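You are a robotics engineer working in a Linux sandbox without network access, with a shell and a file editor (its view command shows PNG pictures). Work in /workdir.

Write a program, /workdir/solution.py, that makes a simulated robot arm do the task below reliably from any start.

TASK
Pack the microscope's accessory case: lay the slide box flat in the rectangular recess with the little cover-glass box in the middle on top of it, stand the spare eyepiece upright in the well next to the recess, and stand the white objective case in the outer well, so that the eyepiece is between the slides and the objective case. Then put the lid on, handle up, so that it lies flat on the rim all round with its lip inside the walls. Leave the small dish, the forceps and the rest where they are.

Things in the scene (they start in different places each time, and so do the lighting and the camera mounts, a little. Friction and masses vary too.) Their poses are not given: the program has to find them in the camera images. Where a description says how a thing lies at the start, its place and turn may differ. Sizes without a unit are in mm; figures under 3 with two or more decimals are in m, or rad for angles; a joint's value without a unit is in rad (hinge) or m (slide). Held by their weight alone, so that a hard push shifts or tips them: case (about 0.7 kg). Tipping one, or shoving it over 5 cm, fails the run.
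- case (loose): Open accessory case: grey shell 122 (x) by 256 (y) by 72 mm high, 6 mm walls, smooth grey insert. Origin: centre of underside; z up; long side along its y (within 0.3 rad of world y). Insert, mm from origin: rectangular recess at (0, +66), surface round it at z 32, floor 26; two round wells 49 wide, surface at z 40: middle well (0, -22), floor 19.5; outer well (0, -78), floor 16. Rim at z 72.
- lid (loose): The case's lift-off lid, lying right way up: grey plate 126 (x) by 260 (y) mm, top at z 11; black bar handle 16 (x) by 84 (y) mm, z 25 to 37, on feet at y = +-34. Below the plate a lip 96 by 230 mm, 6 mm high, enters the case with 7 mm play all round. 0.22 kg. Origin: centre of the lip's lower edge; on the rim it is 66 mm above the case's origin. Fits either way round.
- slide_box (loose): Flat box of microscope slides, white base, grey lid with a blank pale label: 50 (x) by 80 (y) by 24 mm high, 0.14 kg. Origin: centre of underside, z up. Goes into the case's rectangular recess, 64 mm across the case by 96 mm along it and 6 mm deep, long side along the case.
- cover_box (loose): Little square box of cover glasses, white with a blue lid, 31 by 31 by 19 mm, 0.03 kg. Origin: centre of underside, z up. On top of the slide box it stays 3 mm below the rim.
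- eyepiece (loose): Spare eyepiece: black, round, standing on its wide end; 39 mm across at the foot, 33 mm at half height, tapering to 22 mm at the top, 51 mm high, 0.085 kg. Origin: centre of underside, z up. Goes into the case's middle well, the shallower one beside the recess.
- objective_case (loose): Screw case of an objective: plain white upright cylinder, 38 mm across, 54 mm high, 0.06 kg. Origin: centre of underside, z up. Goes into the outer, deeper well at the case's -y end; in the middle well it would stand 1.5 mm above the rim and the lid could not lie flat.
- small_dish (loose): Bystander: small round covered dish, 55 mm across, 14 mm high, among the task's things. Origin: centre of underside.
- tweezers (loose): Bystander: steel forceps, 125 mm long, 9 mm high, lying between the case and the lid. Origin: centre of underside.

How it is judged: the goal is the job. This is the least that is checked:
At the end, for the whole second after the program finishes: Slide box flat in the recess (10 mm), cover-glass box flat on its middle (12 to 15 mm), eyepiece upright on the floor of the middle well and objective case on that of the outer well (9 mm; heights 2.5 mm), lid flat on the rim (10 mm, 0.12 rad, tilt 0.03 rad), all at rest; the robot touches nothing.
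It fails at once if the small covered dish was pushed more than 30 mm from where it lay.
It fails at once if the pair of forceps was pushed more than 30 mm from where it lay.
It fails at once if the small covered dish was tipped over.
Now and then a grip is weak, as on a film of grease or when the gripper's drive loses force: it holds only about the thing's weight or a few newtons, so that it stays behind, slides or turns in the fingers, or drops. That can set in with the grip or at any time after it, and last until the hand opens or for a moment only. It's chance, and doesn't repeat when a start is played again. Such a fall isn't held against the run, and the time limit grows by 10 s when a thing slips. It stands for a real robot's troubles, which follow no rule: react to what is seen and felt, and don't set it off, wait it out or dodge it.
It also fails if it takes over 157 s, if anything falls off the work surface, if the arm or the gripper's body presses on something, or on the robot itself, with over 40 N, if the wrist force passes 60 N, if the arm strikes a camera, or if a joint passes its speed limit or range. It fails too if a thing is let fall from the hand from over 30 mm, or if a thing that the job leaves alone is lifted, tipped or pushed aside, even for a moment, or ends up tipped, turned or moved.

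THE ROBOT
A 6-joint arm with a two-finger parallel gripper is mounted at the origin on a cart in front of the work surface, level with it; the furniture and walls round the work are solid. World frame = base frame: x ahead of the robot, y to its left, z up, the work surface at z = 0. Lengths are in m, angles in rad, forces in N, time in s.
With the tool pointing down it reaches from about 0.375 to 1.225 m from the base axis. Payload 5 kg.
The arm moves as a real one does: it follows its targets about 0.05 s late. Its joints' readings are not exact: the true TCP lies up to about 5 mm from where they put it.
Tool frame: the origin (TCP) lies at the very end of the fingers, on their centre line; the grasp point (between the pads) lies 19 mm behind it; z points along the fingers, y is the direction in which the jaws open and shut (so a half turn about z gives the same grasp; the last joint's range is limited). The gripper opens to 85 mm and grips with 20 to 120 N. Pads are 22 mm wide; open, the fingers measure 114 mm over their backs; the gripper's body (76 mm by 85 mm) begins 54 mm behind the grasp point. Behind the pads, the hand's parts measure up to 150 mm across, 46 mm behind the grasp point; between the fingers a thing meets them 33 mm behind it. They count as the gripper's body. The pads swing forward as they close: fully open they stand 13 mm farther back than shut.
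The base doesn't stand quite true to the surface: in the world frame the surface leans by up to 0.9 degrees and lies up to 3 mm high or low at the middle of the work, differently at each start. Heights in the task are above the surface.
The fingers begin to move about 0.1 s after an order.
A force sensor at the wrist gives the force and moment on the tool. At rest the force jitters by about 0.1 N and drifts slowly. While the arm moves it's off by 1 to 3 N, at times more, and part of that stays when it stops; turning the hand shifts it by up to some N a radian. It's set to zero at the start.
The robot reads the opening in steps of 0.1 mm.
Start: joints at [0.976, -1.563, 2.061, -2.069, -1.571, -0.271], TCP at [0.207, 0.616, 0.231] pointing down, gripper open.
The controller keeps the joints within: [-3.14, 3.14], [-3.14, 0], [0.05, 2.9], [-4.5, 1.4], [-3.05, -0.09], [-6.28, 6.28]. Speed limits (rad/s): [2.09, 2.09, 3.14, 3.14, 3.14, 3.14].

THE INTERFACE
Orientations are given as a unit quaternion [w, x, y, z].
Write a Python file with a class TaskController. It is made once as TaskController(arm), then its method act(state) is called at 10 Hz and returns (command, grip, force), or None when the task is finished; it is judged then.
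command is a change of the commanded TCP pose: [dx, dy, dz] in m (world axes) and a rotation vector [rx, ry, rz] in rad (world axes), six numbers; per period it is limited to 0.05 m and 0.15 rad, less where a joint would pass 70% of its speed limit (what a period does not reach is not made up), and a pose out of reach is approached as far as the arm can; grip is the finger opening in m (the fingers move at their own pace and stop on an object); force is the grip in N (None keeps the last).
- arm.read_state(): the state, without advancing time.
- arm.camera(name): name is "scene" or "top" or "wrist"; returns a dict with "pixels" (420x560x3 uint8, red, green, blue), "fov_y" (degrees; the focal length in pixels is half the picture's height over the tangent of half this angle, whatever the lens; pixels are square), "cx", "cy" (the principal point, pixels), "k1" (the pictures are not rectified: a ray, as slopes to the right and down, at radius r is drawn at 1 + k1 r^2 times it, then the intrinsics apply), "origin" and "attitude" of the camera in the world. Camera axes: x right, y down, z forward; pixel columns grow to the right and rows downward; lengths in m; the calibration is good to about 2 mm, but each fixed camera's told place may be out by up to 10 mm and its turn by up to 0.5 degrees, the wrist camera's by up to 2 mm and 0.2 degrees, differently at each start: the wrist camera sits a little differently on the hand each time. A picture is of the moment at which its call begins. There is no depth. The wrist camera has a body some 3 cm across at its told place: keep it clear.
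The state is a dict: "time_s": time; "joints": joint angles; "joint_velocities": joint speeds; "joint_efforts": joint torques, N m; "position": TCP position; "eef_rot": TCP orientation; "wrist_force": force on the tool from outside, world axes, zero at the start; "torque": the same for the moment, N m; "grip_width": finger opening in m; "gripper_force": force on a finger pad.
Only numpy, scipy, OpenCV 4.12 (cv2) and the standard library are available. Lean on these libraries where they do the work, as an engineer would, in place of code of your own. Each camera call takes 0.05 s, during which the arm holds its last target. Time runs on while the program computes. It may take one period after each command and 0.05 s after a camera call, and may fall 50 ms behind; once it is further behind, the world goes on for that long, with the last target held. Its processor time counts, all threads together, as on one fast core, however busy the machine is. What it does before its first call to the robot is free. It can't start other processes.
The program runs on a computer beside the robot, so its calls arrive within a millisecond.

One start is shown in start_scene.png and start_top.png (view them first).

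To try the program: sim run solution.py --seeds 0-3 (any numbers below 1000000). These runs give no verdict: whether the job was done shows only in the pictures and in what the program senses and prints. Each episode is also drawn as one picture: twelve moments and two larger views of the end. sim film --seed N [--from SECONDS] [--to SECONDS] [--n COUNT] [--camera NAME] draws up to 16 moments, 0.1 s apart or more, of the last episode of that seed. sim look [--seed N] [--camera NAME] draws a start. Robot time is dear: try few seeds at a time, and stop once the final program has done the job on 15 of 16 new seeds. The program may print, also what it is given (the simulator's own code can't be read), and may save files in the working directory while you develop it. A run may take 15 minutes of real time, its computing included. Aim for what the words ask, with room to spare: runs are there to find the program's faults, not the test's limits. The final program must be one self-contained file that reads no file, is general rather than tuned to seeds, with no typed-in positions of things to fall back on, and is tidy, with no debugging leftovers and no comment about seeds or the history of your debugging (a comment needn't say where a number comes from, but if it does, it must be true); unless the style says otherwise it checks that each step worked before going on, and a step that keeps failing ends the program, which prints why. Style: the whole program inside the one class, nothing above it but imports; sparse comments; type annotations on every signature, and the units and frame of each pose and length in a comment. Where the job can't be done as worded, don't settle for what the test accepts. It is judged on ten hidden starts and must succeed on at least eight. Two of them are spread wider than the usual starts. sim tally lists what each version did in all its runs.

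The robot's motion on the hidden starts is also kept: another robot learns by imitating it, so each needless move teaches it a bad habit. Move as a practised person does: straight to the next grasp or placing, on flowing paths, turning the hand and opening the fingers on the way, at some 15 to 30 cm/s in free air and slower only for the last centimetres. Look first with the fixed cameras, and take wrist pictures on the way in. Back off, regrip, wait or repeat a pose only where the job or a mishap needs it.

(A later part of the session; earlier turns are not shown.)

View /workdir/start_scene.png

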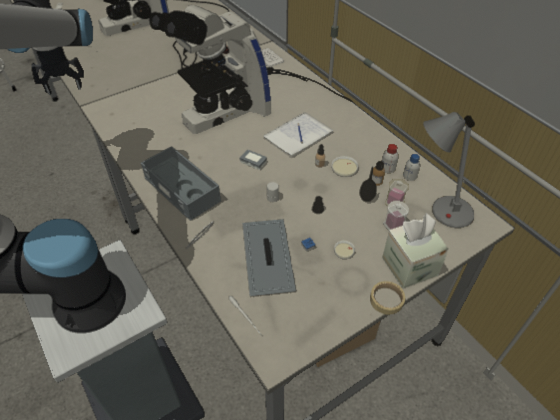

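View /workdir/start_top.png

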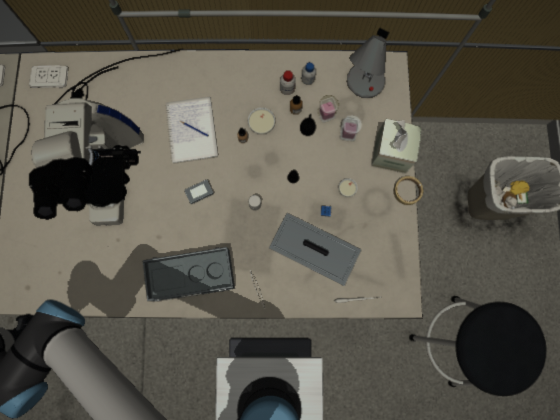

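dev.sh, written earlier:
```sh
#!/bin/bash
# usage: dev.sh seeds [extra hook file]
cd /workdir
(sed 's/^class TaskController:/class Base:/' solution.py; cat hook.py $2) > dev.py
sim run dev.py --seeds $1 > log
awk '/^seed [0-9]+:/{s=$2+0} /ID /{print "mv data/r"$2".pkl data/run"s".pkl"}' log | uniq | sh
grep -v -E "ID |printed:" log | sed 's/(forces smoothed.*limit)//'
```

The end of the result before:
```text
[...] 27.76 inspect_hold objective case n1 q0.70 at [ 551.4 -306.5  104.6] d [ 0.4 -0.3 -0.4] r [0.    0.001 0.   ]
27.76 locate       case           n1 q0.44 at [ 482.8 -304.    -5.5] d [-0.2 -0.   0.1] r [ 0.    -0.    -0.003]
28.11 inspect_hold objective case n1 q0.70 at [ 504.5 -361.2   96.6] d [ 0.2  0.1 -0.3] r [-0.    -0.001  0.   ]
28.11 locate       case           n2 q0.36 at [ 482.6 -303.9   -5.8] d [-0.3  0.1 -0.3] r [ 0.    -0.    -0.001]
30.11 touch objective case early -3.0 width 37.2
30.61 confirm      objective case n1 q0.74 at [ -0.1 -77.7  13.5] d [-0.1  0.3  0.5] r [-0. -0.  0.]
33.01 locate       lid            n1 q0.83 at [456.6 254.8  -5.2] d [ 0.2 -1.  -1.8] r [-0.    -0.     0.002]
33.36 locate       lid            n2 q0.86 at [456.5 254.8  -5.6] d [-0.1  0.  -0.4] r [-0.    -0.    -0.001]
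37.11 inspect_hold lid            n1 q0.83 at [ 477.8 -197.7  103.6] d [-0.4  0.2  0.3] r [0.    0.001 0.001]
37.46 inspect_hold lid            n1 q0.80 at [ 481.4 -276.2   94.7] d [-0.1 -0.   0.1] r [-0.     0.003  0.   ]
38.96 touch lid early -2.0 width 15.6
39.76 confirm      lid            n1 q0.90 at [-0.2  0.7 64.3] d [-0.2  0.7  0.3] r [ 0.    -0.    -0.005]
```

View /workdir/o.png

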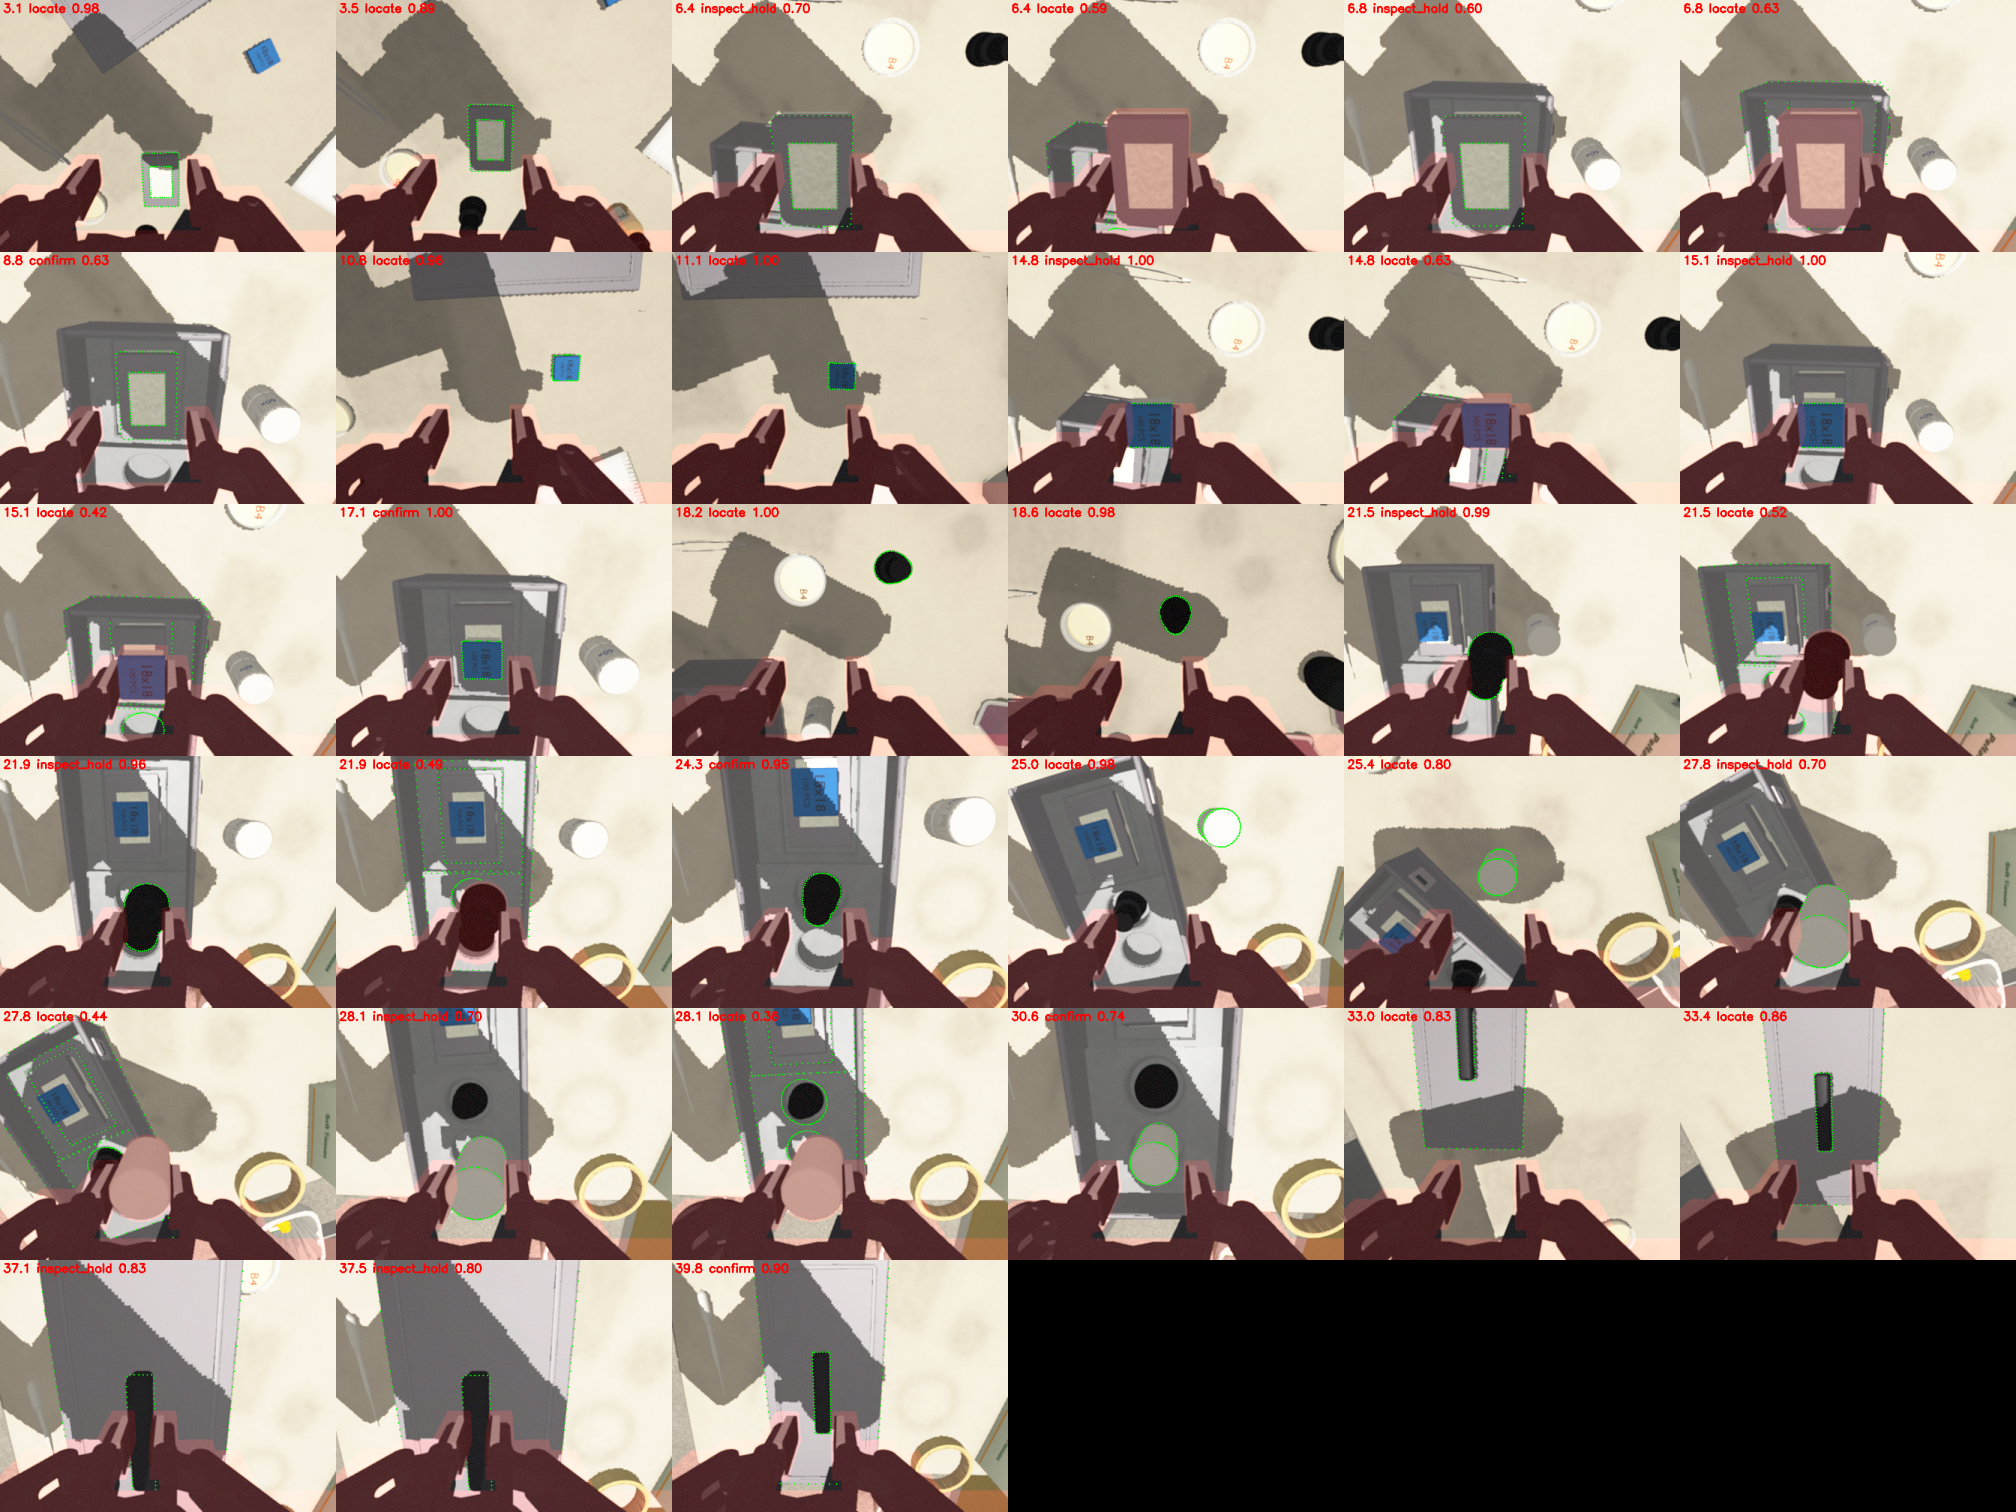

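```bash
cd /workdir; python3 rep.py 1 4.4 5.9 v; cat > ed.py <<'E'
import re
s=open('solution.py').read()
def rep(a,b):
    global s
    assert s.count(a)>=1,a
    s=s.replace(a,b)
def fn(name,new):
    global s
    m=re.search(r'    def %s\(.*?(?=\n    (def |@|# ----))'%name,s,re.S);assert m,name
    s=s[:m.start()]+(new.strip('\n')+'\n' if new else '')+s[m.end()+(0 if new else 1):]
def save(): open('solution.py','w').write(s)
E
python3 - <<'E'
from ed import *
rep("""        self.packing_yaw = -np.pi / 2 if self.poses["case"][1, 3] > 0 else np.pi / 2  # camera towards the middle
""","")
rep(" = self.packing_yaw = 0.0"," = 0.0")
rep("""self.heading(self.poses["case"]) + self.packing_yaw""","self.packing_yaw()")
rep("    def seat_stance(",'''    def packing_yaw(self) -> float:
        """Jaws across the case, camera towards its -y end and so away from the microscope."""
        return self.heading(self.poses["case"]) - np.pi / 2

    def seat_stance(''')
rep('((37.4,), 0, 54)','((37,), 0, 54)');rep('((37.4,), 54, 54)','((37,), 54, 54)')
save()
E
./dev.sh 4-9
```

```text
4.42 [661.6 -90.6  15.2] cmd z 8.0 yaw 2.30 p -0.00 F [0.8 1.1 0.6] w 61.0/61 gf 0.0 cpu 0.000
4.53 [661.7 -90.7   9.8] cmd z 6.1 yaw 2.30 p -0.00 F [1.8 2.3 0.1] w 61.0/61 gf 0.0 cpu 0.000
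4.62 [661.7 -90.7   6.8] cmd z 6.1 yaw 2.30 p -0.00 F [1.3 1.8 0.2] w 61.0/61 gf 0.0 cpu 0.000
4.72 [661.7 -90.7   6. ] cmd z 6.1 yaw 2.30 p -0.00 F [0.8 2.  0.1] w 61.0/0 gf 0.0 cpu 0.000
4.83 [661.8 -90.7   6.1] cmd z 6.1 yaw 2.30 p -0.00 F [0.9 2.2 0.2] w 61.0/0 gf 0.0 cpu 0.000
4.92 [661.8 -90.8   6.2] cmd z 6.1 yaw 2.30 p -0.00 F [0.  1.7 4.1] w 49.4/0 gf 20.3 cpu 0.000
5.03 [662.  -90.8   6.3] cmd z 9.8 yaw 2.30 p -0.00 F [1.1 1.9 2.1] w 49.4/0 gf 21.7 cpu 0.002
5.12 [661.6 -90.6   7.9] cmd z 20.6 yaw 2.30 p -0.00 F [ 1.1  1.8 -1.6] w 49.4/0 gf 21.0 cpu 0.000
5.22 [661.4 -90.6  15.1] cmd z 38.7 yaw 2.30 p -0.00 F [ 1.   3.1 -2.2] w 49.2/0 gf 21.0 cpu 0.000
5.33 [661.5 -90.6  29.9] cmd z 38.7 yaw 2.30 p -0.00 F [-0.5  1.6  0. ] w 38.2/60 gf 0.0 cpu 0.000
5.42 [662.5 -91.   39.7] cmd z 38.7 yaw 2.30 p -0.00 F [1.1 1.6 0.8] w 22.3/60 gf 0.0 cpu 0.000
5.53 [661.9 -90.8  39. ] cmd z 38.7 yaw 2.30 p -0.00 F [1.  2.  0.1] w 35.5/60 gf 0.0 cpu 0.001
5.62 [661.8 -90.7  38.8] cmd z 38.7 yaw 2.30 p -0.00 F [0.7 2.1 0. ] w 50.5/60 gf 0.0 cpu 0.000
5.72 [661.8 -90.7  38.7] cmd z 42.1 yaw 2.30 p -0.00 F [ 0.7  2.  -0. ] w 60.4/60 gf 0.0 cpu 0.000
5.83 [661.7 -90.7  40.4] cmd z 52.0 yaw 2.30 p -0.00 F [ 0.5  2.1 -0.5] w 60.5/60 gf 0.0 cpu 0.000
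seed 4: ran (36.48 s, 0.33 s of it while the program computed)
  peaks : {'wrist_N': 17.43, 'joint_speed': 0.35}
    The case is packed and closed.
seed 5: ran (39.78 s, 0.33 s of it while the program computed)
  peaks : {'wrist_N': 13.86, 'joint_speed': 0.6}
    The case is packed and closed.
seed 6: ran (42.47 s, 0.32 s of it while the program computed)
  peaks : {'wrist_N': 13.1, 'joint_speed': 0.61}
    The case is packed and closed.
seed 7: ran (43.18 s, 0.33 s of it while the program computed)
  peaks : {'wrist_N': 14.21, 'joint_speed': 0.54}
    19.1 s, eyepiece: it slipped out of the fingers
    The case is packed and closed.
seed 8: ran (36.18 s, 0.33 s of it while the program computed)
  peaks : {'wrist_N': 17.09, 'joint_speed': 0.61}
    The case is packed and closed.
seed 9: ran (35.19 s, 0.34 s of it while the program computed)
  peaks : {'wrist_N': 13.64, 'joint_speed': 0.56}
    The case is packed and closed.
seed 4 drawn, picture: /workdir/pics/film_55_4.png
seed 5 drawn, picture: /workdir/pics/film_55_5.png
seed 6 drawn, picture: /workdir/pics/film_55_6.png
seed 7 drawn, picture: /workdir/pics/film_55_7.png
seed 8 drawn, picture: /workdir/pics/film_55_8.png
seed 9 drawn, picture: /workdir/pics/film_55_9.png
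6 run
```

```bash
cd /workdir; cat > st.py <<'E'
from rep import *
from collections import defaultdict
S=defaultdict(list)
for r in sys.argv[1:]:
    d=pickle.load(open(f'data/run{r}.pkl','rb'))
    for t,e in d['ev']:
        w=e.split();
        if w[0]=='touch': S['early '+w[1]].append(float(w[-3]))
    cs=[]
    for f in d['fits']:
        if f['t']>0: S['q %s %s'%(f['by'],f['name'])].append(f['q'])
        if f['by']=='confirm' and f['name']!='case':
            x=(T.apply(np.linalg.inv(f['case']),f['p'][:3,3])-T.SEATS[f['name']])*1000
            S['xy '+f['name']].append(np.hypot(*x[:2]));S['z '+f['name']].append(x[2])
        if f['name']=='case': cs.append([*f['p'][:3,3]*1000,T.heading(f['p'])*1000])
        if f['by']=='inspect_hold' and np.linalg.norm(f['p'][:3,3]-f['p0'][:3,3])>.0028: print(' run',r,'hold moved',f['t'],f['name'],(f['p'][:3,3]-f['p0'][:3,3])*1000,f['q'])
    L=d['log']
    for a,b in zip(L,L[1:]):
        if b[2]==0 and a[0]['gripper_force']>15 and b[0]['gripper_force']<15: print(' run',r,'gf dip',b[0]['time_s'],b[0]['gripper_force'])
    cs=np.array(cs)[1:];print(r,'case range',np.ptp(cs,axis=0).round(1),'cpu max %.3f'%max(l[3] for l in L[1:]))
for k in sorted(S): v=np.array(S[k]);print('%-34s n%3d mean %5.2f min %5.2f max %5.2f'%(k,len(v),v.mean(),v.min(),v.max()))
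E
python3 st.py 4 5 6 7 8 9; python3 rep.py 7 18 20 v
```

View /workdir/pics/film_55_4.png

```text
4 case range [1.2 1.3 1.9 4.3] cpu max 0.034
5 case range [ 2.2  3.5  3.4 10.1] cpu max 0.034
 run 6 hold moved 7.8667 slide box [-0.2053 -0.0421 -2.9088] 0.39123937487602234
6 case range [0.5 1.  0.5 5.3] cpu max 0.045
 run 7 gf dip 18.825 6.252595406234094
7 case range [1.2 1.4 1.6 8.8] cpu max 0.036
8 case range [1.4 2.2 1.7 9.1] cpu max 0.031
9 case range [ 1.3  1.3  0.6 15.7] cpu max 0.042
early cover                        n  6 mean  0.15 min -1.00 max  1.80
early eyepiece                     n  6 mean -0.05 min -3.50 max  2.00
early lid                          n  6 mean -1.72 min -2.10 max -1.40
early objective                    n  6 mean -1.17 min -3.10 max -0.10
early slide                        n  6 mean -0.25 min -1.90 max  1.20
q confirm cover box                n  6 mean  0.99 min  0.98 max  1.00
q confirm eyepiece                 n  6 mean  0.88 min  0.85 max  0.94
q confirm lid                      n  6 mean  0.88 min  0.86 max  0.91
q confirm objective case           n  6 mean  0.82 min  0.77 max  0.88
q confirm slide box                n  6 mean  0.73 min  0.68 max  0.80
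q inspect_hold cover box           n 12 mean  1.00 min  1.00 max  1.00
q inspect_hold eyepiece            n 12 mean  0.93 min  0.80 max  0.98
q inspect_hold lid                 n 12 mean  0.81 min  0.71 max  0.89
q inspect_hold objective case      n 12 mean  0.79 min  0.70 max  0.90
q inspect_hold slide box           n 14 mean  0.69 min  0.39 max  0.81
q locate case                      n 48 mean  0.58 min  0.37 max  0.79
q locate cover box                 n 12 mean  0.97 min  0.79 max  1.00
q locate eyepiece                  n 14 mean  0.93 min  0.65 max  1.00
q locate lid                       n 12 mean  0.81 min  0.61 max  0.94
q locate objective case            n 12 mean  0.87 min  0.75 max  0.97
q locate slide box                 n 12 mean  0.88 min  0.80 max  0.98
xy cover box                       n  6 mean  0.36 min  0.13 max  0.60
xy eyepiece                        n  6 mean  0.70 min  0.27 max  0.96
xy lid                             n  6 mean  0.80 min  0.04 max  1.66
xy objective case                  n  6 mean  0.52 min  0.37 max  0.70
xy slide box                       n  6 mean  0.47 min  0.04 max  1.04
z cover box                        n  6 mean  0.12 min -0.90 max  1.74
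z eyepiece                         n  6 mean -0.49 min -3.80 max  1.50
z lid                              n  6 mean -1.16 min -1.49 max -0.81
z objective case                   n  6 mean -0.88 min -3.14 max  0.37
z slide box                        n  6 mean -0.39 min -2.75 max  1.05
18.02 [579.4 270.4  38.6] cmd z 31.5 yaw -1.75 p 0.00 F [-1.1 -1.5  0.9] w 44.0/44 gf 0.0 cpu 0.000
18.12 [579.4 270.4  33.2] cmd z 29.6 yaw -1.75 p 0.00 F [-2.1 -0.9 -0.1] w 44.0/44 gf 0.0 cpu 0.000
18.23 [579.4 270.3  30.3] cmd z 29.6 yaw -1.75 p 0.00 F [-1.6 -1.4  0.5] w 44.0/44 gf 0.0 cpu 0.001
18.32 [579.5 270.3  29.5] cmd z 29.6 yaw -1.75 p 0.00 F [-1.8 -1.1  0.2] w 44.0/0 gf 0.0 cpu 0.000
18.43 [579.6 270.4  29.6] cmd z 29.6 yaw -1.75 p 0.00 F [-1.7 -1.3  0.3] w 44.0/0 gf 0.0 cpu 0.000
18.52 [579.6 270.4  29.6] cmd z 29.6 yaw -1.75 p 0.00 F [-3.4 -0.7  1. ] w 30.7/0 gf 0.8 cpu 0.000
18.62 [579.7 270.4  29.8] cmd z 29.6 yaw -1.75 p 0.00 F [-2.3 -1.6  3.1] w 28.4/0 gf 19.5 cpu 0.000
18.73 [579.7 270.4  29.8] cmd z 33.2 yaw -1.75 p 0.00 F [-2.3 -1.6  3. ] w 28.4/0 gf 19.5 cpu 0.000
18.82 [579.7 270.3  31.6] cmd z 43.6 yaw -1.75 p 0.00 F [-1.1 -0.8  2.5] w 28.7/0 gf 6.3 cpu 0.000
18.93 [579.3 270.3  38.5] cmd z 61.1 yaw -1.75 p 0.00 F [-2.  -0.8  1.5] w 27.0/0 gf 1.7 cpu 0.000
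19.02 [579.4 270.3  52.7] cmd z 83.3 yaw -1.75 p 0.00 F [-0.3 -0.4 -0.2] w 22.0/0 gf 3.5 cpu 0.000
19.12 [579.4 270.3  72.8] cmd z 83.3 yaw -1.75 p 0.00 F [ 1.2 -1.2 -1.4] w 6.8/39 gf 0.0 cpu 0.000
19.23 [580.5 270.6  84.6] cmd z 83.3 yaw -1.75 p 0.00 F [-1.2 -1.1  1.2] w 0.0/39 gf 0.0 cpu 0.000
19.32 [579.7 270.4  83.7] cmd z 83.3 yaw -1.75 p 0.00 F [-1.5 -1.2 -0.3] w 13.3/39 gf 0.0 cpu 0.000
19.43 [579.6 270.4  83.3] cmd z 83.3 yaw -1.75 p 0.00 F [-1.9 -1.1 -0.1] w 28.3/39 gf 0.0 cpu 0.000
19.52 [579.6 270.4  83.3] cmd z 86.3 yaw -1.75 p 0.00 F [-1.7 -1.  -0.2] w 39.4/39 gf 0.0 cpu 0.000
19.62 [579.4 270.3  84.7] cmd z 95.1 yaw -1.75 p 0.00 F [-1.9 -1.  -0.1] w 39.5/39 gf 0.0 cpu 0.000
19.73 [579.3 270.3  90.7] cmd z 108.2 yaw -1.75 p 0.00 F [-1.3 -1.1 -0.4] w 39.5/39 gf 0.0 cpu 0.000
19.82 [579.4 270.3 101.9] cmd z 117.0 yaw -1.75 p 0.00 F [-2.  -0.1 -0.3] w 39.5/39 gf 0.0 cpu 0.001
19.93 [579.8 270.4 113.3] cmd z 120.0 yaw -1.75 p 0.00 F [-1.4 -0.3  0.1] w 39.5/39 gf 0.0 cpu 0.000
```

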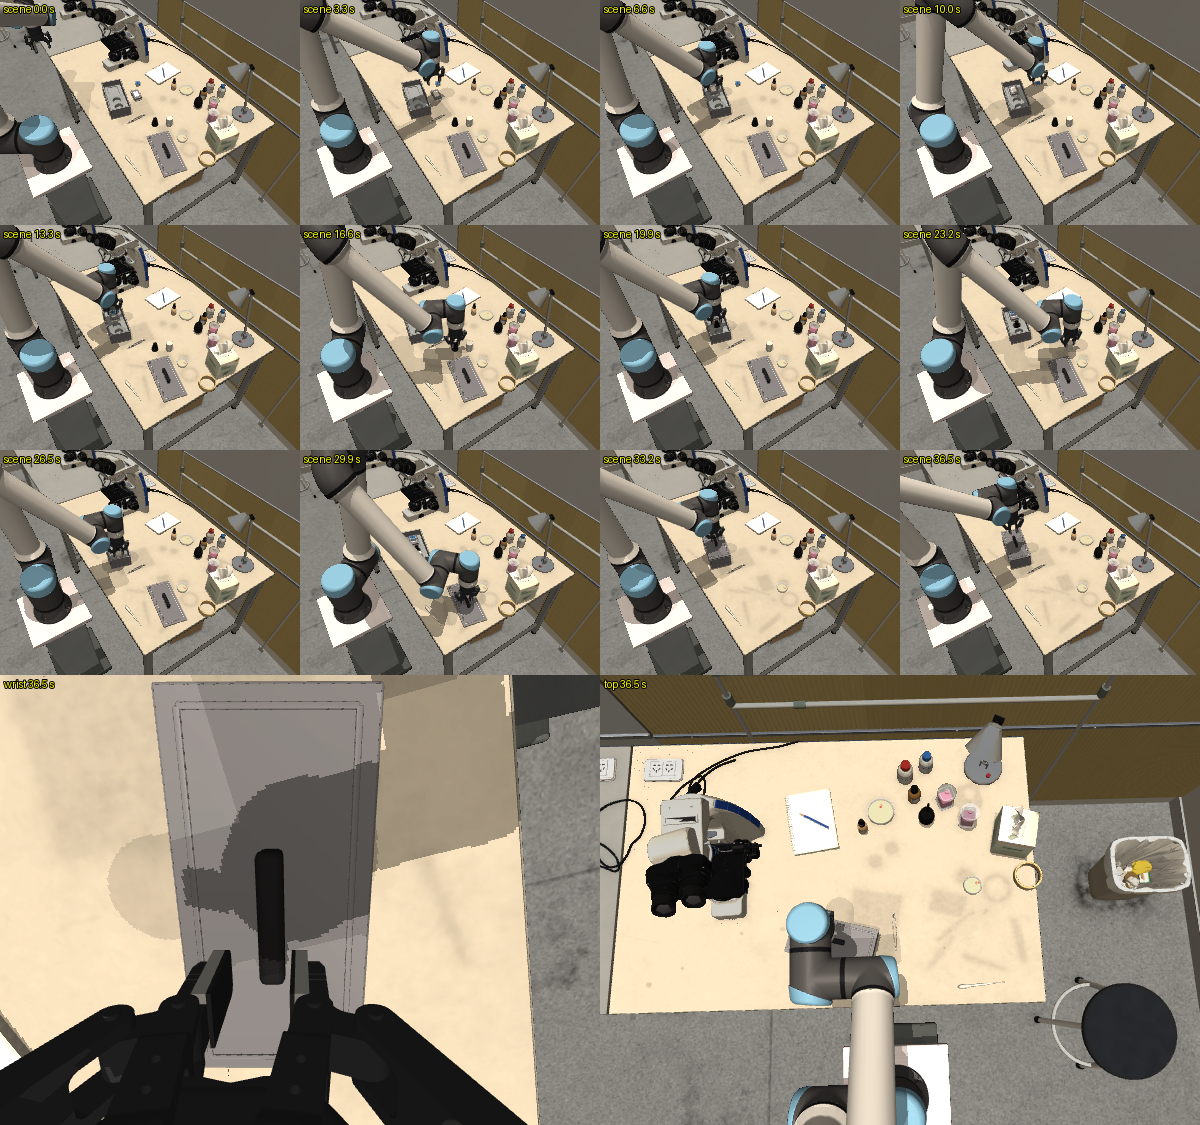

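```bash
cd /workdir; cp solution.py v1.py; python3 - <<'E'
from ed import *
rep("from collections.abc import Callable, Iterator, Sequence","from collections.abc import Callable, Generator, Iterator, Sequence")
rep("""    # Height of the TCP above""","""    # Blobs that may give away a dropped thing, wherever it lies.
    BLOBS = {"lid": [("light", (14, 80), (40, 110), -1)], "slide box": [("light", (28, 48), (48, 78), 1)],
             "cover box": [("tint", (26,), (56,), 1)], "eyepiece": [("light", (28,), (66,), -1)],
             "objective case": [("tint", (34,), (76,), 1), ("light", (34,), (76,), 1)]}
    # A round thing on its side: its axis's tilt from the vertical, and its middle along the axis and above the bench (m).
    LYING = {"eyepiece": (1.72, 0.024, 0.016), "objective case": (np.pi / 2, 0.027, 0.019)}
    # Height of the TCP above""")
rep("""        self.moved: set[str] = set()
""","""        self.moved: set[str] = set()
        self.case_views: list[SimpleNamespace] = []
        self.disturbed = False  # something has fallen into the case
""")
rep("TRIES = 5","WRIST = np.array([0, 0, -0.29])  # the arm's wrist in the tool frame\n    TRIES = 7")
rep("""                yield from self.pack(name)
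""","""                if name == "lid" and self.disturbed:
                    for other in self.JOB[1:-1]:
                        yield from self.pack(other, lost=True)
                yield from self.pack(name)
""")
fn('pack','''
    def pack(self, name: str, lost: bool = False) -> Iterator[np.ndarray]:
        for _ in range(self.TRIES):
            try:
                if lost:
                    yield from self.find(name)
                    if self.in_place(name):
                        return
                yield from self.fetch(name)
                lost = abs(self.upright_pitch()) > 0.45
                if not lost:
                    yield from self.deliver(name)
                    return
                yield from self.stand_up(name)
            except self.Mishap as why:
                print(f"{self.state['time_s']:.1f} s, {name}: {why}")
                lost, self.speed = True, 0.0
                self.disturbed |= name != self.JOB[0] and self.over("case", self.poses[name][:3, 3], 0.02)
                yield from self.release()
        yield from self.rise(self.ground(self.stance) + self.CRUISE, 0)
        raise self.Mishap(f"the {name} is not in place after {self.TRIES} tries")
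''')
fn('fetch','''
    def fetch(self, name: str) -> Iterator[np.ndarray]:
        self.poses[name] = self.expected(name)
        self.opening = 0.052 if self.lies(name) else self.GRIPS[name][2]
        stance = self.choose_grasp(name)
        grasp = np.linalg.inv(self.poses[name]) @ self.hand_pose(stance)
        views: list[SimpleNamespace] = []

        def look(view: SimpleNamespace, last: bool) -> np.ndarray:
            if not self.locate(name, view, views) and last:
                raise self.Mishap("it is not where it was expected")
            return self.stance_of(self.poses[name] @ grasp, stance[3])

        if (yield from self.travel(stance, self.ground(stance) + self.CRUISE, look)):
            yield self.halt()
            raise self.Mishap("the fingers met something on the way down")
        self.held = np.linalg.inv(self.hand_pose(self.stance)) @ self.poses[name]
        self.moved.add(name)
        yield from self.grip(name)
''')
fn('deliver','''
    def deliver(self, name: str) -> Iterator[np.ndarray]:
        self.poses["case"] = self.expected("case")
        above = np.array([0, 0, 0.002, 0, 0])

        def look(view: SimpleNamespace, last: bool) -> np.ndarray:
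            self.inspect_hold(name, view)
            if name != "lid" and not self.track_case(view) and last and not self.case_views:
                print("The case is hard to make out; going by the top camera.")
            return self.seat_stance(name) + above

        for tries_left in (2, 1, 0):
            height = self.poses["case"][2, 3] + self.CARRY + self.held[2, 3]
            if not (yield from self.travel(self.seat_stance(name) + above, height, look, name)):
                yield from self.touch_down(name, self.seat_stance(name)[2])
            if not tries_left or self.state["position"][2] < self.seat_stance(name)[2] + 0.004:
                break
            yield self.halt()
            self.inspect_hold(name, self.wrist_view())
            if self.stance[2] < self.seat_stance(name)[2] + 0.004:
                break
            print(f"{self.state['time_s']:.1f} s, {name}: it stands too high")
            self.case_views.clear()
            yield from self.rise(height, 0, name)
        yield from self.release()
        last = name == self.JOB[-1]
        yield from self.rise(self.poses["case"][2, 3] + (0.15 if last else 0.09), 0 if last else 0.13)
        self.confirm(name, self.wrist_view())

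    def stand_up(self, name: str) -> Iterator[np.ndarray]:
        """Stands a fallen thing on free bench, or first lays it there so that a slanted grasp can reach it."""
        pitch = self.upright_pitch()
        if abs(pitch) < 1.0:
            slant = pitch
        else:
            slant, pitch = -np.sign(pitch) * np.pi / 4, self.stance[4]
        spots = np.stack(np.meshgrid(np.arange(0.46, 0.71, 0.03), np.arange(-0.3, 0.25, 0.03)), -1).reshape(-1, 2)
        obstacles = self.obstacles(name, np.inf)
        room = np.linalg.norm(spots[:, None] - obstacles[:, :2], axis=2).min(1)
        price = 4 * np.linalg.norm(spots - self.stance[:2], axis=1) + 100 * np.maximum(0, 0.075 - room)
        options = [(price[i], np.r_[spots[i], self.ground(spots[i]) + 0.012, yaw, slant])
                   for i in price.argsort()[:12] for yaw in np.pi / 2 + np.pi * np.arange(-2, 1)]
        goal = min(options, key=lambda o: o[0] + 0.3 * abs(o[1][3] - self.stance[3]) + self.crowding(o[1], obstacles))[1]
        goal[2], goal[4] = 0, pitch
        lowest = self.apply(self.hand_pose(goal) @ self.held, np.vstack(self.solids[name]))[:, 2].min()
        goal[2] = self.ground(goal) - lowest
        if not (yield from self.travel(goal + (0, 0, 0.004, 0, 0), self.ground(goal) + 0.16, load=name)):
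            yield from self.touch_down(name, goal[2])
        yield from self.release()

    def find(self, name: str) -> Iterator[np.ndarray]:
        """Looks for a thing near its last known place, then from higher up, then over the whole bench."""
        at = self.poses[name][:3, 3].copy()
        yield from self.rise(self.ground(at) + (0.12 if name == "lid" else 0.095), 0)
        if self.identify(name, self.wrist_view(), [at], 0.7):
            return
        for place in [at, None, None]:
            if place is None:
                places = yield from self.overlook(name)
                place = places[0] if places else at
            stance = np.r_[np.clip(place[:2], (0.38, -0.42), (0.78, 0.3)), self.ground(place) + 0.2, self.packing_yaw(), 0]
            yield from self.travel(stance, stance[2])
            view = self.wrist_view()
            if self.identify(name, view, self.blobs(name, view), 0.5):
                return
        raise self.Mishap("it cannot be found")

    def overlook(self, name: str) -> Generator[np.ndarray, None, list[np.ndarray]]:
        """Swings the arm out of the top camera's way; returns world places where the thing may be."""
        aside = np.array([0.3, -0.48 if self.stance[1] < 0 else 0.48, 0.24, self.packing_yaw(), 0])
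        yield from self.travel(aside, aside[2])
        view = self.view(self.arm.camera("top"))
        error = np.mean([self.fixes[other] - self.rough[other] for other in self.fixes], axis=0) if self.fixes else 0
        view.origin = view.origin + error
        return self.blobs(name, view)

    def in_place(self, name: str) -> bool:
        off = np.linalg.inv(self.seat(name)) @ self.poses[name]
        skew = abs(off[1, 0]) if name in ("slide box", "lid") else 0
        return bool(np.hypot(*off[:2, 3]) < 0.0065 and abs(off[2, 3]) < 0.007 and off[2, 2] > 0.99 and skew < 0.07)

    def lies(self, name: str) -> bool:
        return name in self.ROUND and self.poses[name][2, 2] < 0.7

    def over(self, name: str, point: np.ndarray, margin: float = 0.0) -> bool:
        local = self.apply(np.linalg.inv(self.poses[name]), point)
        return bool(np.all(abs(local[:2]) < self.bulk[name].max(0)[:2] + margin))

    def upright_pitch(self) -> float:
        """The hand's pitch at which the held thing is upright."""
        return float(np.arctan2(-self.held[0, 2], -self.held[2, 2]))
''')
rep("""        up = self.held[:3, 2]
""","")
rep("np.arctan2(-up[0], -up[2])","self.upright_pitch()")
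fn('choose_grasp','''
    def choose_grasp(self, name: str) -> np.ndarray:
        """The stance that needs least turning while it keeps the hand and its camera clear."""
        pose, final = self.poses[name], self.packing_yaw()
        axis, options = pose[:3, 2], []
        if self.lies(name):
            middle = self.apply(pose, np.array([0, 0, self.LYING[name][1]]))
            for turns in range(-2, 3):
                for slant, price in ((np.pi / 4, 0), (0, 6)):
                    stance = np.r_[middle, np.arctan2(axis[1], axis[0]) + turns * np.pi, slant * (-1) ** turns]
                    stance[:3] += 0.008 * self.hand_pose(stance)[:3, 2]
                    options.append((price + 2 * (stance[4] > 0), stance))
        else:
            # Leaning keeps the wrist from under the microscope's tubes when the seat is close to them.
            lean = np.clip((self.seat(name)[1, 3] - 0.34) / -self.WRIST[2], 0, 0.3)
            point = self.apply(pose, np.array([0, 0, self.GRIPS[name][0] + 0.01 * lean]))
            spacing = np.pi / 18 if name in self.ROUND else np.pi / 2 if name == "cover box" else np.pi
            for yaw in self.heading(pose) + np.pi / 2 + spacing * np.arange(-54, 55):
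                options.append((10 * abs(axis[1] * np.cos(yaw) - axis[0] * np.sin(yaw)), np.r_[point, yaw, lean]))
        obstacles = self.obstacles(name, 0.2 if self.lies(name) else 0.13)

        def cost(option: tuple[float, np.ndarray]) -> float:
            price, stance = option
            return price + 0.5 * (abs(stance[3] - final) + 0.9 * abs(stance[3] - self.stance[3])) + self.crowding(stance, obstacles)

        return min((option for option in options if abs(option[1][3] - final) <= np.pi), key=cost)[1]
''')
rep('''def obstacles(self, name: str) -> np.ndarray:
        """World points on the sides of everything near the named thing."""''','''def obstacles(self, name: str, reach: float) -> np.ndarray:
        """World points on the sides of everything within reach of the named thing."""''')
rep("axis=1) < 0.13]","axis=1) < reach]")
fn('crowding','''
    def crowding(self, stance: np.ndarray, obstacles: np.ndarray) -> float:
        """A penalty for the hand coming near obstacles, or its camera or wrist leaving the clear room."""
        hand = self.hand_pose(stance)
        outside = max(0, 0.38 - self.apply(hand, self.WRIST)[0]) if abs(stance[4]) > 0.5 else 0
        for x, y, _ in self.apply(hand, np.array([self.CAMERA, self.WRIST])):
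            outside += max(0, x - self.CLEAR[0], (x > 0.62) * (self.CLEAR[1] - y), (x > 0.52) * (y - self.CLEAR[2]))
        local = self.apply(np.linalg.inv(hand), obstacles)
        gap = 0.014
        for box in self.hand_boxes(self.opening):
            beyond = np.maximum(box.min(0) - local, local - box.max(0))
            gap = (np.linalg.norm(np.maximum(beyond, 0), axis=1) + np.minimum(beyond.max(1), 0)).min(initial=gap)
        return 200 * outside + 10 * (1 - gap / 0.014) ** 2
''')
rep("length = np.linalg.norm(moves[:, :3], axis=1)\n","length = np.linalg.norm(moves[:, :3], axis=1) + 1e-7\n")
fn('route','''
    def route(self, goal: np.ndarray, height: float) -> np.ndarray:
        """Stances up to a world height, across and down to the goal, with the corners rounded."""
        start = self.stance
        if np.linalg.norm(goal[:2] - start[:2]) < 0.015 and np.all(abs(goal[3:] - start[3:]) < 0.3) and start[2] > goal[2] + 0.04:
            height = min(height, start[2] - 0.005)
        corners = [start[:3], np.r_[goal[:2], max(height, goal[2])], goal[:3]]
        if start[1] > 0.45 and np.interp(0.35, (goal[1], start[1]), (goal[0], start[0])) > 0.38:
            corners.insert(1, np.array([0.39, 0.30, (start[2] + height) / 2]))  # round the microscope
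        elif goal[1] > 0.45 and start[0] > 0.42:
            corners.insert(1, np.array([0.39, min(0.30, start[1] + 0.15), height]))
        if start[2] < height - 0.005 and start[2] < 0.18:
            corners.insert(1, np.r_[start[:2], height])
        points, share = [corners[0]], np.linspace(0, 1, 30)[:, None]
        for before, corner, after in zip(corners, corners[1:], corners[2:]):
            ends = []
            for leg in (before - corner, after - corner):
                length = np.linalg.norm(leg) + 1e-9
                ends.append(corner + leg * (min(0.12 / length, 0.5) if leg[:2].any() else min(0.04 / length, 0.8)))
            points.extend((1 - share) ** 2 * ends[0] + 2 * share * (1 - share) * corner + share ** 2 * ends[1])
        points = np.array(points + [corners[-1]])
        run = np.r_[0, np.linalg.norm(np.diff(points, axis=0), axis=1).cumsum()]
        dense = np.linspace(0, run[-1], int(run[-1] / 0.002) + 3)
        first = run[8] if np.array_equal(corners[1][:2], start[:2]) and corners[1][2] > start[2] else 0
        done = np.clip((dense - first) / max(run[-12] - first, 1e-3), 0, 1)[:, None]
        angles = start[3:] + (goal[3:] - start[3:]) * done ** 2 * (3 - 2 * done)
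        return np.c_[np.stack([np.interp(dense, run, column) for column in points.T], axis=1), angles]
''')
fn('travel','''
    def travel(self, goal: np.ndarray, height: float, look: Callable[[SimpleNamespace, bool], np.ndarray] | None = None,
               load: str | None = None) -> Generator[np.ndarray, None, bool]:
        """Moves to a stance that two wrist pictures correct on the way in; true if it bumps into something."""
        stances = self.timed(self.route(goal, height), self.CREEP if load else 0)
        offset = np.linalg.norm(stances[:, :2] - goal[:2], axis=1)
        sinking = np.diff(stances[:, 2], prepend=self.stance[2]) < 0
        second = int(np.argmax((offset < 0.008) & sinking & (stances[:, 2] < height - 0.01)))
        first = max(min(int(np.argmax(offset < 0.065)), second - 3), second - 6)
        wanted, shift, view = np.zeros(5), np.zeros(5), None
        for i, stance in enumerate(stances):
            if load:
                self.feel(load)
            if view is not None:
                wanted, view = look(view, i > second) - goal, None
            if look and i in (first, second):
                view = self.wrist_view()
            if i > second and self.pushed() > 8:
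                return True
            shift += (wanted - shift) * max(0.55, 1 / (len(stances) - i))
            yield self.step(stance + shift)
        return False
''')
fn('rise','''
    def rise(self, height: float, exit_speed: float, load: str | None = None) -> Iterator[np.ndarray]:
        if height > self.stance[2] + 0.003:
            for stance in self.timed(np.linspace(self.stance, np.r_[self.stance[:2], height, self.stance[3:]], 30), exit_speed):
                if load:
                    self.feel(load)
                yield self.step(stance)
''')
fn('halt','''
    def halt(self) -> np.ndarray:
        """Takes back whatever part of a descent the arm has not made yet."""
        self.speed = 0.0
        return self.step(np.r_[self.stance[:2], max(self.stance[2], self.state["position"][2]), self.stance[3:]])
''')
fn('touch_down','''
    def touch_down(self, name: str, height: float) -> Iterator[np.ndarray]:
        """Creeps down to contact, but not far below the world height at which the TCP should find it."""
        while self.pushed() < 2.5 and self.stance[2] > height - 0.006:
            self.feel(name)
            yield self.step(self.stance - (0, 0, self.CREEP * self.PERIOD, 0, 0))
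''')
fn('grip','''
    def grip(self, name: str) -> Iterator[np.ndarray]:
        for _ in range(3):
            self.opening, self.gripped = 0.0, np.inf
            for tick in range(15):
                yield self.step(self.stance)
                before, self.gripped = self.gripped, self.state["grip_width"]
                if tick > 1 and before - self.gripped < 0.0005:
                    break
            if not -0.004 < self.gripped - self.GRIPS[name][1] < (0.019 if name == "eyepiece" else 0.004):
                raise self.Mishap(f"the fingers shut to {self.gripped * 1000:.0f} mm")
            if self.state["gripper_force"] > 0.4 * self.GRIP_FORCE:
                return
            yield from self.release()
        raise self.Mishap("the grip stays weak")
''')
fn('feel','''
    def feel(self, name: str) -> None:
        """Keeps track of the carried thing, and notices when it has gone."""
        if self.state["grip_width"] < self.GRIPS[name][1] - 0.004:
            raise self.Mishap("it slipped out of the fingers")
        self.poses[name] = self.tool_pose(self.state) @ self.held
''')
fn('release','''
    def release(self) -> Iterator[np.ndarray]:
        self.opening = self.opening or self.gripped + 0.011
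        yield self.halt()
        for _ in range(10):
            if self.state["grip_width"] > self.opening - 0.003 or self.state["grip_width"] < self.gripped - 0.012:
                return
            yield self.step(self.stance)
''')
rep("for name, (height, turns, least, _) in","for name, (height, turns, least, terms) in")
rep("self.match(name, self.cues","self.match(terms, self.cues")
rep("def match(self, name: str, cues","def match(self, terms: list[tuple], cues")
rep("in self.LOOKS[name][3]:","in terms:")
rep('"light": np.clip(light, -1.5, 0.5),','"light": np.clip(light, -2.2, 0.5), "tint": tint * (1 - 0.7 * dark),\n               ')
rep("""        if name not in self.fixes:
            errors""","""        if name not in self.fixes and name not in self.moved:
            errors""")
fn('locate','''
    def locate(self, name: str, view: SimpleNamespace, earlier: list[SimpleNamespace]) -> bool:
        """Refines a resting thing's pose from a wrist view together with the earlier one that showed it."""
        strayed = name in self.moved
        slack = (0.01, 0.01, 0.004, 0, 0, 0 if name in self.ROUND and not self.lies(name) else 0.1)
        for views in ([earlier + [view]] if earlier or strayed else []) + [[view]]:
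            pose = self.poses[name]
            if len(views) == 1:
                reach = 0.008 if strayed else 0.03
                pose = self.search(name, pose, view, (reach, reach), (0, -0.12, 0.12) if name == "cover box" else (0,))
            pose, quality = self.fit(name, pose, views, slack)
            if quality > 0.45:
                earlier[:] = views
                self.poses[name] = pose
                if not strayed:
                    self.fixes[name] = pose[:3, 3].copy()
                return True
        return False

    def track_case(self, view: SimpleNamespace) -> bool:
        """Refines the case's pose from this and the last few wrist views of it."""
        for name in self.moved:
            self.hide(view, self.poses[name], [self.bulk[name]])
        if len(self.outline("case", self.poses["case"], view)[0]) < 70:
            return False
        for views in ([self.case_views[-3:] + [view]] if self.case_views else []) + [[view]]:
            pose = self.poses["case"]
            if len(views) == 1:
                pose = self.search("case", pose, view, (0.015, 0.015))
            lean = 0.002 if len(views) > 2 else 0
            pose, quality = self.fit("case", pose, views, (0.003, 0.003, 0.003, lean, lean, 0.01))
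            if quality > 0.3:
                self.case_views, self.poses["case"], self.fixes["case"] = views, pose, pose[:3, 3].copy()
                return True
        return False

    def blobs(self, name: str, view: SimpleNamespace) -> list[np.ndarray]:
        """World places, likeliest first, where a view shows a blob that could be the dropped thing."""
        grid = self.bench + (0, 0, self.ground(self.stance) + 0.03)
        unseen = np.pad(view.blind[1:-1, 1:-1], 1, constant_values=1)
        col, row = self.pixel(view, grid)
        seen = unseen[row, col] == 0
        cues = {cue: values * seen for cue, values in self.cues(view, grid, seen).items()}
        for other in set(self.JOB[1:-1]) - {name}:
            self.cover(view, unseen, self.expected(other), self.solids[other])
        cv2.polylines(unseen, self.pixel(view, self.clutter).T[:, None].repeat(2, axis=1), False, 1, 3)
        free = cv2.erode(np.uint8(unseen[row, col] == 0), np.ones((5, 5))) * self.work_area
        found = []
        for term in self.BLOBS[name]:
            score = self.match([term], cues, np.arange(0, np.pi, np.pi / 12) if len(term[1]) > 1 else [0]).max(0) * free
            peaks = np.argwhere((score == cv2.dilate(score, np.ones((15, 15)))) & (score > 0.4 * score.max()))
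            found += sorted(((score[r, c] / score.max(), grid[r, c]) for r, c in peaks), key=lambda f: -f[0])[:3]
        return [place for _, place in sorted(found, key=lambda f: -f[0])]

    def identify(self, name: str, view: SimpleNamespace, places: list[np.ndarray], least: float) -> bool:
        """Tries every way the thing can rest at each of the world places, and keeps the best fit."""
        best = least
        for rank, place in enumerate(places):
            floor = self.poses["case"][2, 3] + 0.033 if self.over("case", place) else self.ground(place)
            if name == "lid" and self.over("case", place):
                floor = self.seat(name)[2, 3]
            span = np.pi / 2 if name == "cover box" else np.pi
            rests = [(0.0, 0.5 * self.bulk[name][-1, 2], 0.5 * self.bulk[name][-1, 2],
                      [0] if name in self.ROUND else np.arange(0, span, 0.04 if name == "lid" else 0.12))]
            if name in self.ROUND:
                rests.append((*self.LYING[name], np.arange(0, 2 * np.pi, np.pi / 16)))
            for tilt, along, height, turns in rests:
                middle = np.r_[place[:2], floor + height]
                pose = self.frame(middle, (0, tilt, 0)) @ self.frame((0, 0, -along))
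                pose = self.search(name, pose, view, (0.024, 0.024), turns, pivot=middle)
                spin = 0 if name in self.ROUND and not tilt else 0.1
                rock = 0.1 if self.over("case", place, 0.13 if name == "lid" else 0.02) else 0.005
                pose, quality = self.fit(name, pose, [view], (0.01, 0.01, 0.002 + 0.1 * rock, rock, rock, spin), spans=(6, 5, 4, 3, 2, 2))
                if quality - 0.04 * rank > best:
                    best, self.poses[name] = quality - 0.04 * rank, pose
                    self.moved.add(name)
                if best > 0.8:
                    return True
        return best > least
''')
rep("""            self.held = np.linalg.inv(view.hand) @ pose
""","""            self.held = np.linalg.inv(view.hand) @ pose
        self.poses[name] = view.hand @ self.held
""")
fn('confirm','''
    def confirm(self, name: str, view: SimpleNamespace) -> None:
        spin = 0 if name in self.ROUND else 0.05
        self.poses[name], quality = self.fit(name, self.poses[name], [view], (0.003, 0.003, 0.002, 0.01, 0.01, spin))
        if name != "lid":
            self.track_case(view)
        if quality < 0.45 or not self.in_place(name):
            raise self.Mishap("it is not seen in its place")
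''')
rep("""turns: Sequence[float] = (0,), axes: np.ndarray = np.eye(3)) -> np.ndarray:""","""turns: Sequence[float] = (0,), axes: np.ndarray = np.eye(3), pivot: np.ndarray | None = None) -> np.ndarray:""")
rep("""            trial = pose.copy()
            trial[:3, :3] = Rotation.from_rotvec(axes[:, 2] * turn).as_matrix() @ pose[:3, :3]
""","""            trial = self.frame(pivot, axes[:, 2] * turn) @ self.frame(-pivot) @ pose
""")
rep("        best, most = pose, 0.0\n","        best, most, pivot = pose, 0.0, pose[:3, 3] if pivot is None else pivot\n")
rep("axes[:, [2, 0, 1]])","axes[:, [2, 0, 1]],\n                                self.apply(view.hand, np.array([0, 0, -0.005])))")
rep("""        grid = np.stack(np.meshgrid(np.arange(0.24, 0.86, 0.003), np.arange(-0.54, 0.52, 0.003), [0]), -1)[:, :, 0]
        free = (abs(grid[..., 0] - 0.55) < 0.23) & (abs(grid[..., 1] + 0.02) < 0.42)
""","""        grid, free = self.bench, self.work_area
""")
rep("""        self.poses: dict""","""        self.bench = np.stack(np.meshgrid(np.arange(0.24, 0.86, 0.003), np.arange(-0.54, 0.52, 0.003), [0]), -1)[:, :, 0]
        self.work_area = np.all(abs(self.bench[..., :2] - (0.55, -0.02)) < (0.24, 0.42), axis=-1)
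        self.poses: dict""")
rep("grid: np.ndarray) -> dict[str, np.ndarray]:","grid: np.ndarray, seen: np.ndarray) -> dict[str, np.ndarray]:")
rep("np.median(colour[::3, ::3], axis=(0, 1))","np.median(colour[seen][::7], axis=0)")
rep("self.cues(top, grid + (0, 0, height))","self.cues(top, grid + (0, 0, height), free)");rep("self.cues(top, grid)","self.cues(top, grid, free)")
save()
h=open('hook.py').read()
h=h.replace("""e=yield from super().touch_down(*a);""","""yield from super().touch_down(*a);e=s.state['position'][2]-a[1];""")
open('hook.py','w').write(h)
E
./dev.sh 15,33,36; python3 st.py 15 33 36
```

```text
seed 15: ran (48.31 s, 0.36 s of it while the program computed)
  peaks : {'wrist_N': 26.38, 'joint_speed': 0.49}
    9.5 s, slide box: it stands too high
    23.9 s, eyepiece: it slipped out of the fingers
    26.0 s, eyepiece: it slipped out of the fingers
    The case is packed and closed.
seed 33: ran (42.41 s, 0.36 s of it while the program computed)
  peaks : {'wrist_N': 9.09, 'joint_speed': 0.42}
    25.7 s, objective case: it slipped out of the fingers
    The case is packed and closed.
seed 36: ran (39.4 s, 0.35 s of it while the program computed)
  peaks : {'wrist_N': 11.12, 'joint_speed': 0.61}
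    19.4 s, eyepiece: it slipped out of the fingers
    The case is packed and closed.
seed 15 drawn, picture: /workdir/pics/film_58_15.png
seed 33 drawn, picture: /workdir/pics/film_58_33.png
seed 36 drawn, picture: /workdir/pics/film_58_36.png
3 run
 run 15 gf dip 23.5583 6.961011809291904
 run 15 gf dip 25.6583 4.69379133755865
15 case range [ 4.3  3.4  5.2 12. ] cpu max 0.066
 run 33 gf dip 25.4083 5.134202667588852
33 case range [1.2 3.7 3.2 5.5] cpu max 0.062
 run 36 gf dip 19.15 6.388944969021395
36 case range [0.5 0.6 1.2 1.8] cpu max 0.071
early cover                        n  3 mean -0.07 min -0.60 max  0.50
early eyepiece                     n  3 mean -1.70 min -3.10 max -0.70
early lid                          n  3 mean -2.27 min -3.50 max -1.40
early objective                    n  3 mean -1.53 min -4.60 max  0.50
early slide                        n  3 mean  1.53 min  0.50 max  2.40
q confirm cover box                n  3 mean  0.95 min  0.86 max  1.00
q confirm eyepiece                 n  3 mean  0.88 min  0.79 max  0.94
q confirm lid                      n  3 mean  0.86 min  0.81 max  0.89
q confirm objective case           n  3 mean  0.81 min  0.81 max  0.82
q confirm slide box                n  3 mean  0.85 min  0.81 max  0.88
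q identify eyepiece                n  3 mean  0.94 min  0.88 max  1.00
q identify objective case          n  1 mean  0.88 min  0.88 max  0.88
q inspect_hold cover box           n  6 mean  1.00 min  1.00 max  1.00
q inspect_hold eyepiece            n  6 mean  0.94 min  0.89 max  1.00
q inspect_hold lid                 n  6 mean  0.80 min  0.71 max  0.84
q inspect_hold objective case      n  6 mean  0.82 min  0.79 max  0.88
q inspect_hold slide box           n  8 mean  0.70 min  0.64 max  0.82
q locate cover box                 n  6 mean  0.90 min  0.66 max  1.00
q locate eyepiece                  n  9 mean  0.85 min  0.59 max  1.00
q locate lid                       n  6 mean  0.82 min  0.73 max  0.92
q locate objective case            n  8 mean  0.77 min  0.43 max  0.93
q locate slide box                 n  6 mean  0.76 min  0.37 max  0.91
q track_case case                  n 38 mean  0.50 min  0.21 max  0.69
xy cover box                       n  3 mean  0.61 min  0.18 max  1.28
xy eyepiece                        n  3 mean  0.40 min  0.27 max  0.60
xy lid                             n  3 mean  1.01 min  0.29 max  1.66
xy objective case                  n  3 mean  0.97 min  0.43 max  1.38
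xy slide box                       n  3 mean  0.58 min  0.24 max  1.25
z cover box                        n  3 mean  0.36 min -0.42 max  1.29
z eyepiece                         n  3 mean -1.25 min -2.81 max -0.19
z lid                              n  3 mean -1.60 min -2.86 max -0.37
z objective case                   n  3 mean -0.92 min -3.35 max  0.74
z slide box                        n  3 mean  2.37 min  0.03 max  4.44
```

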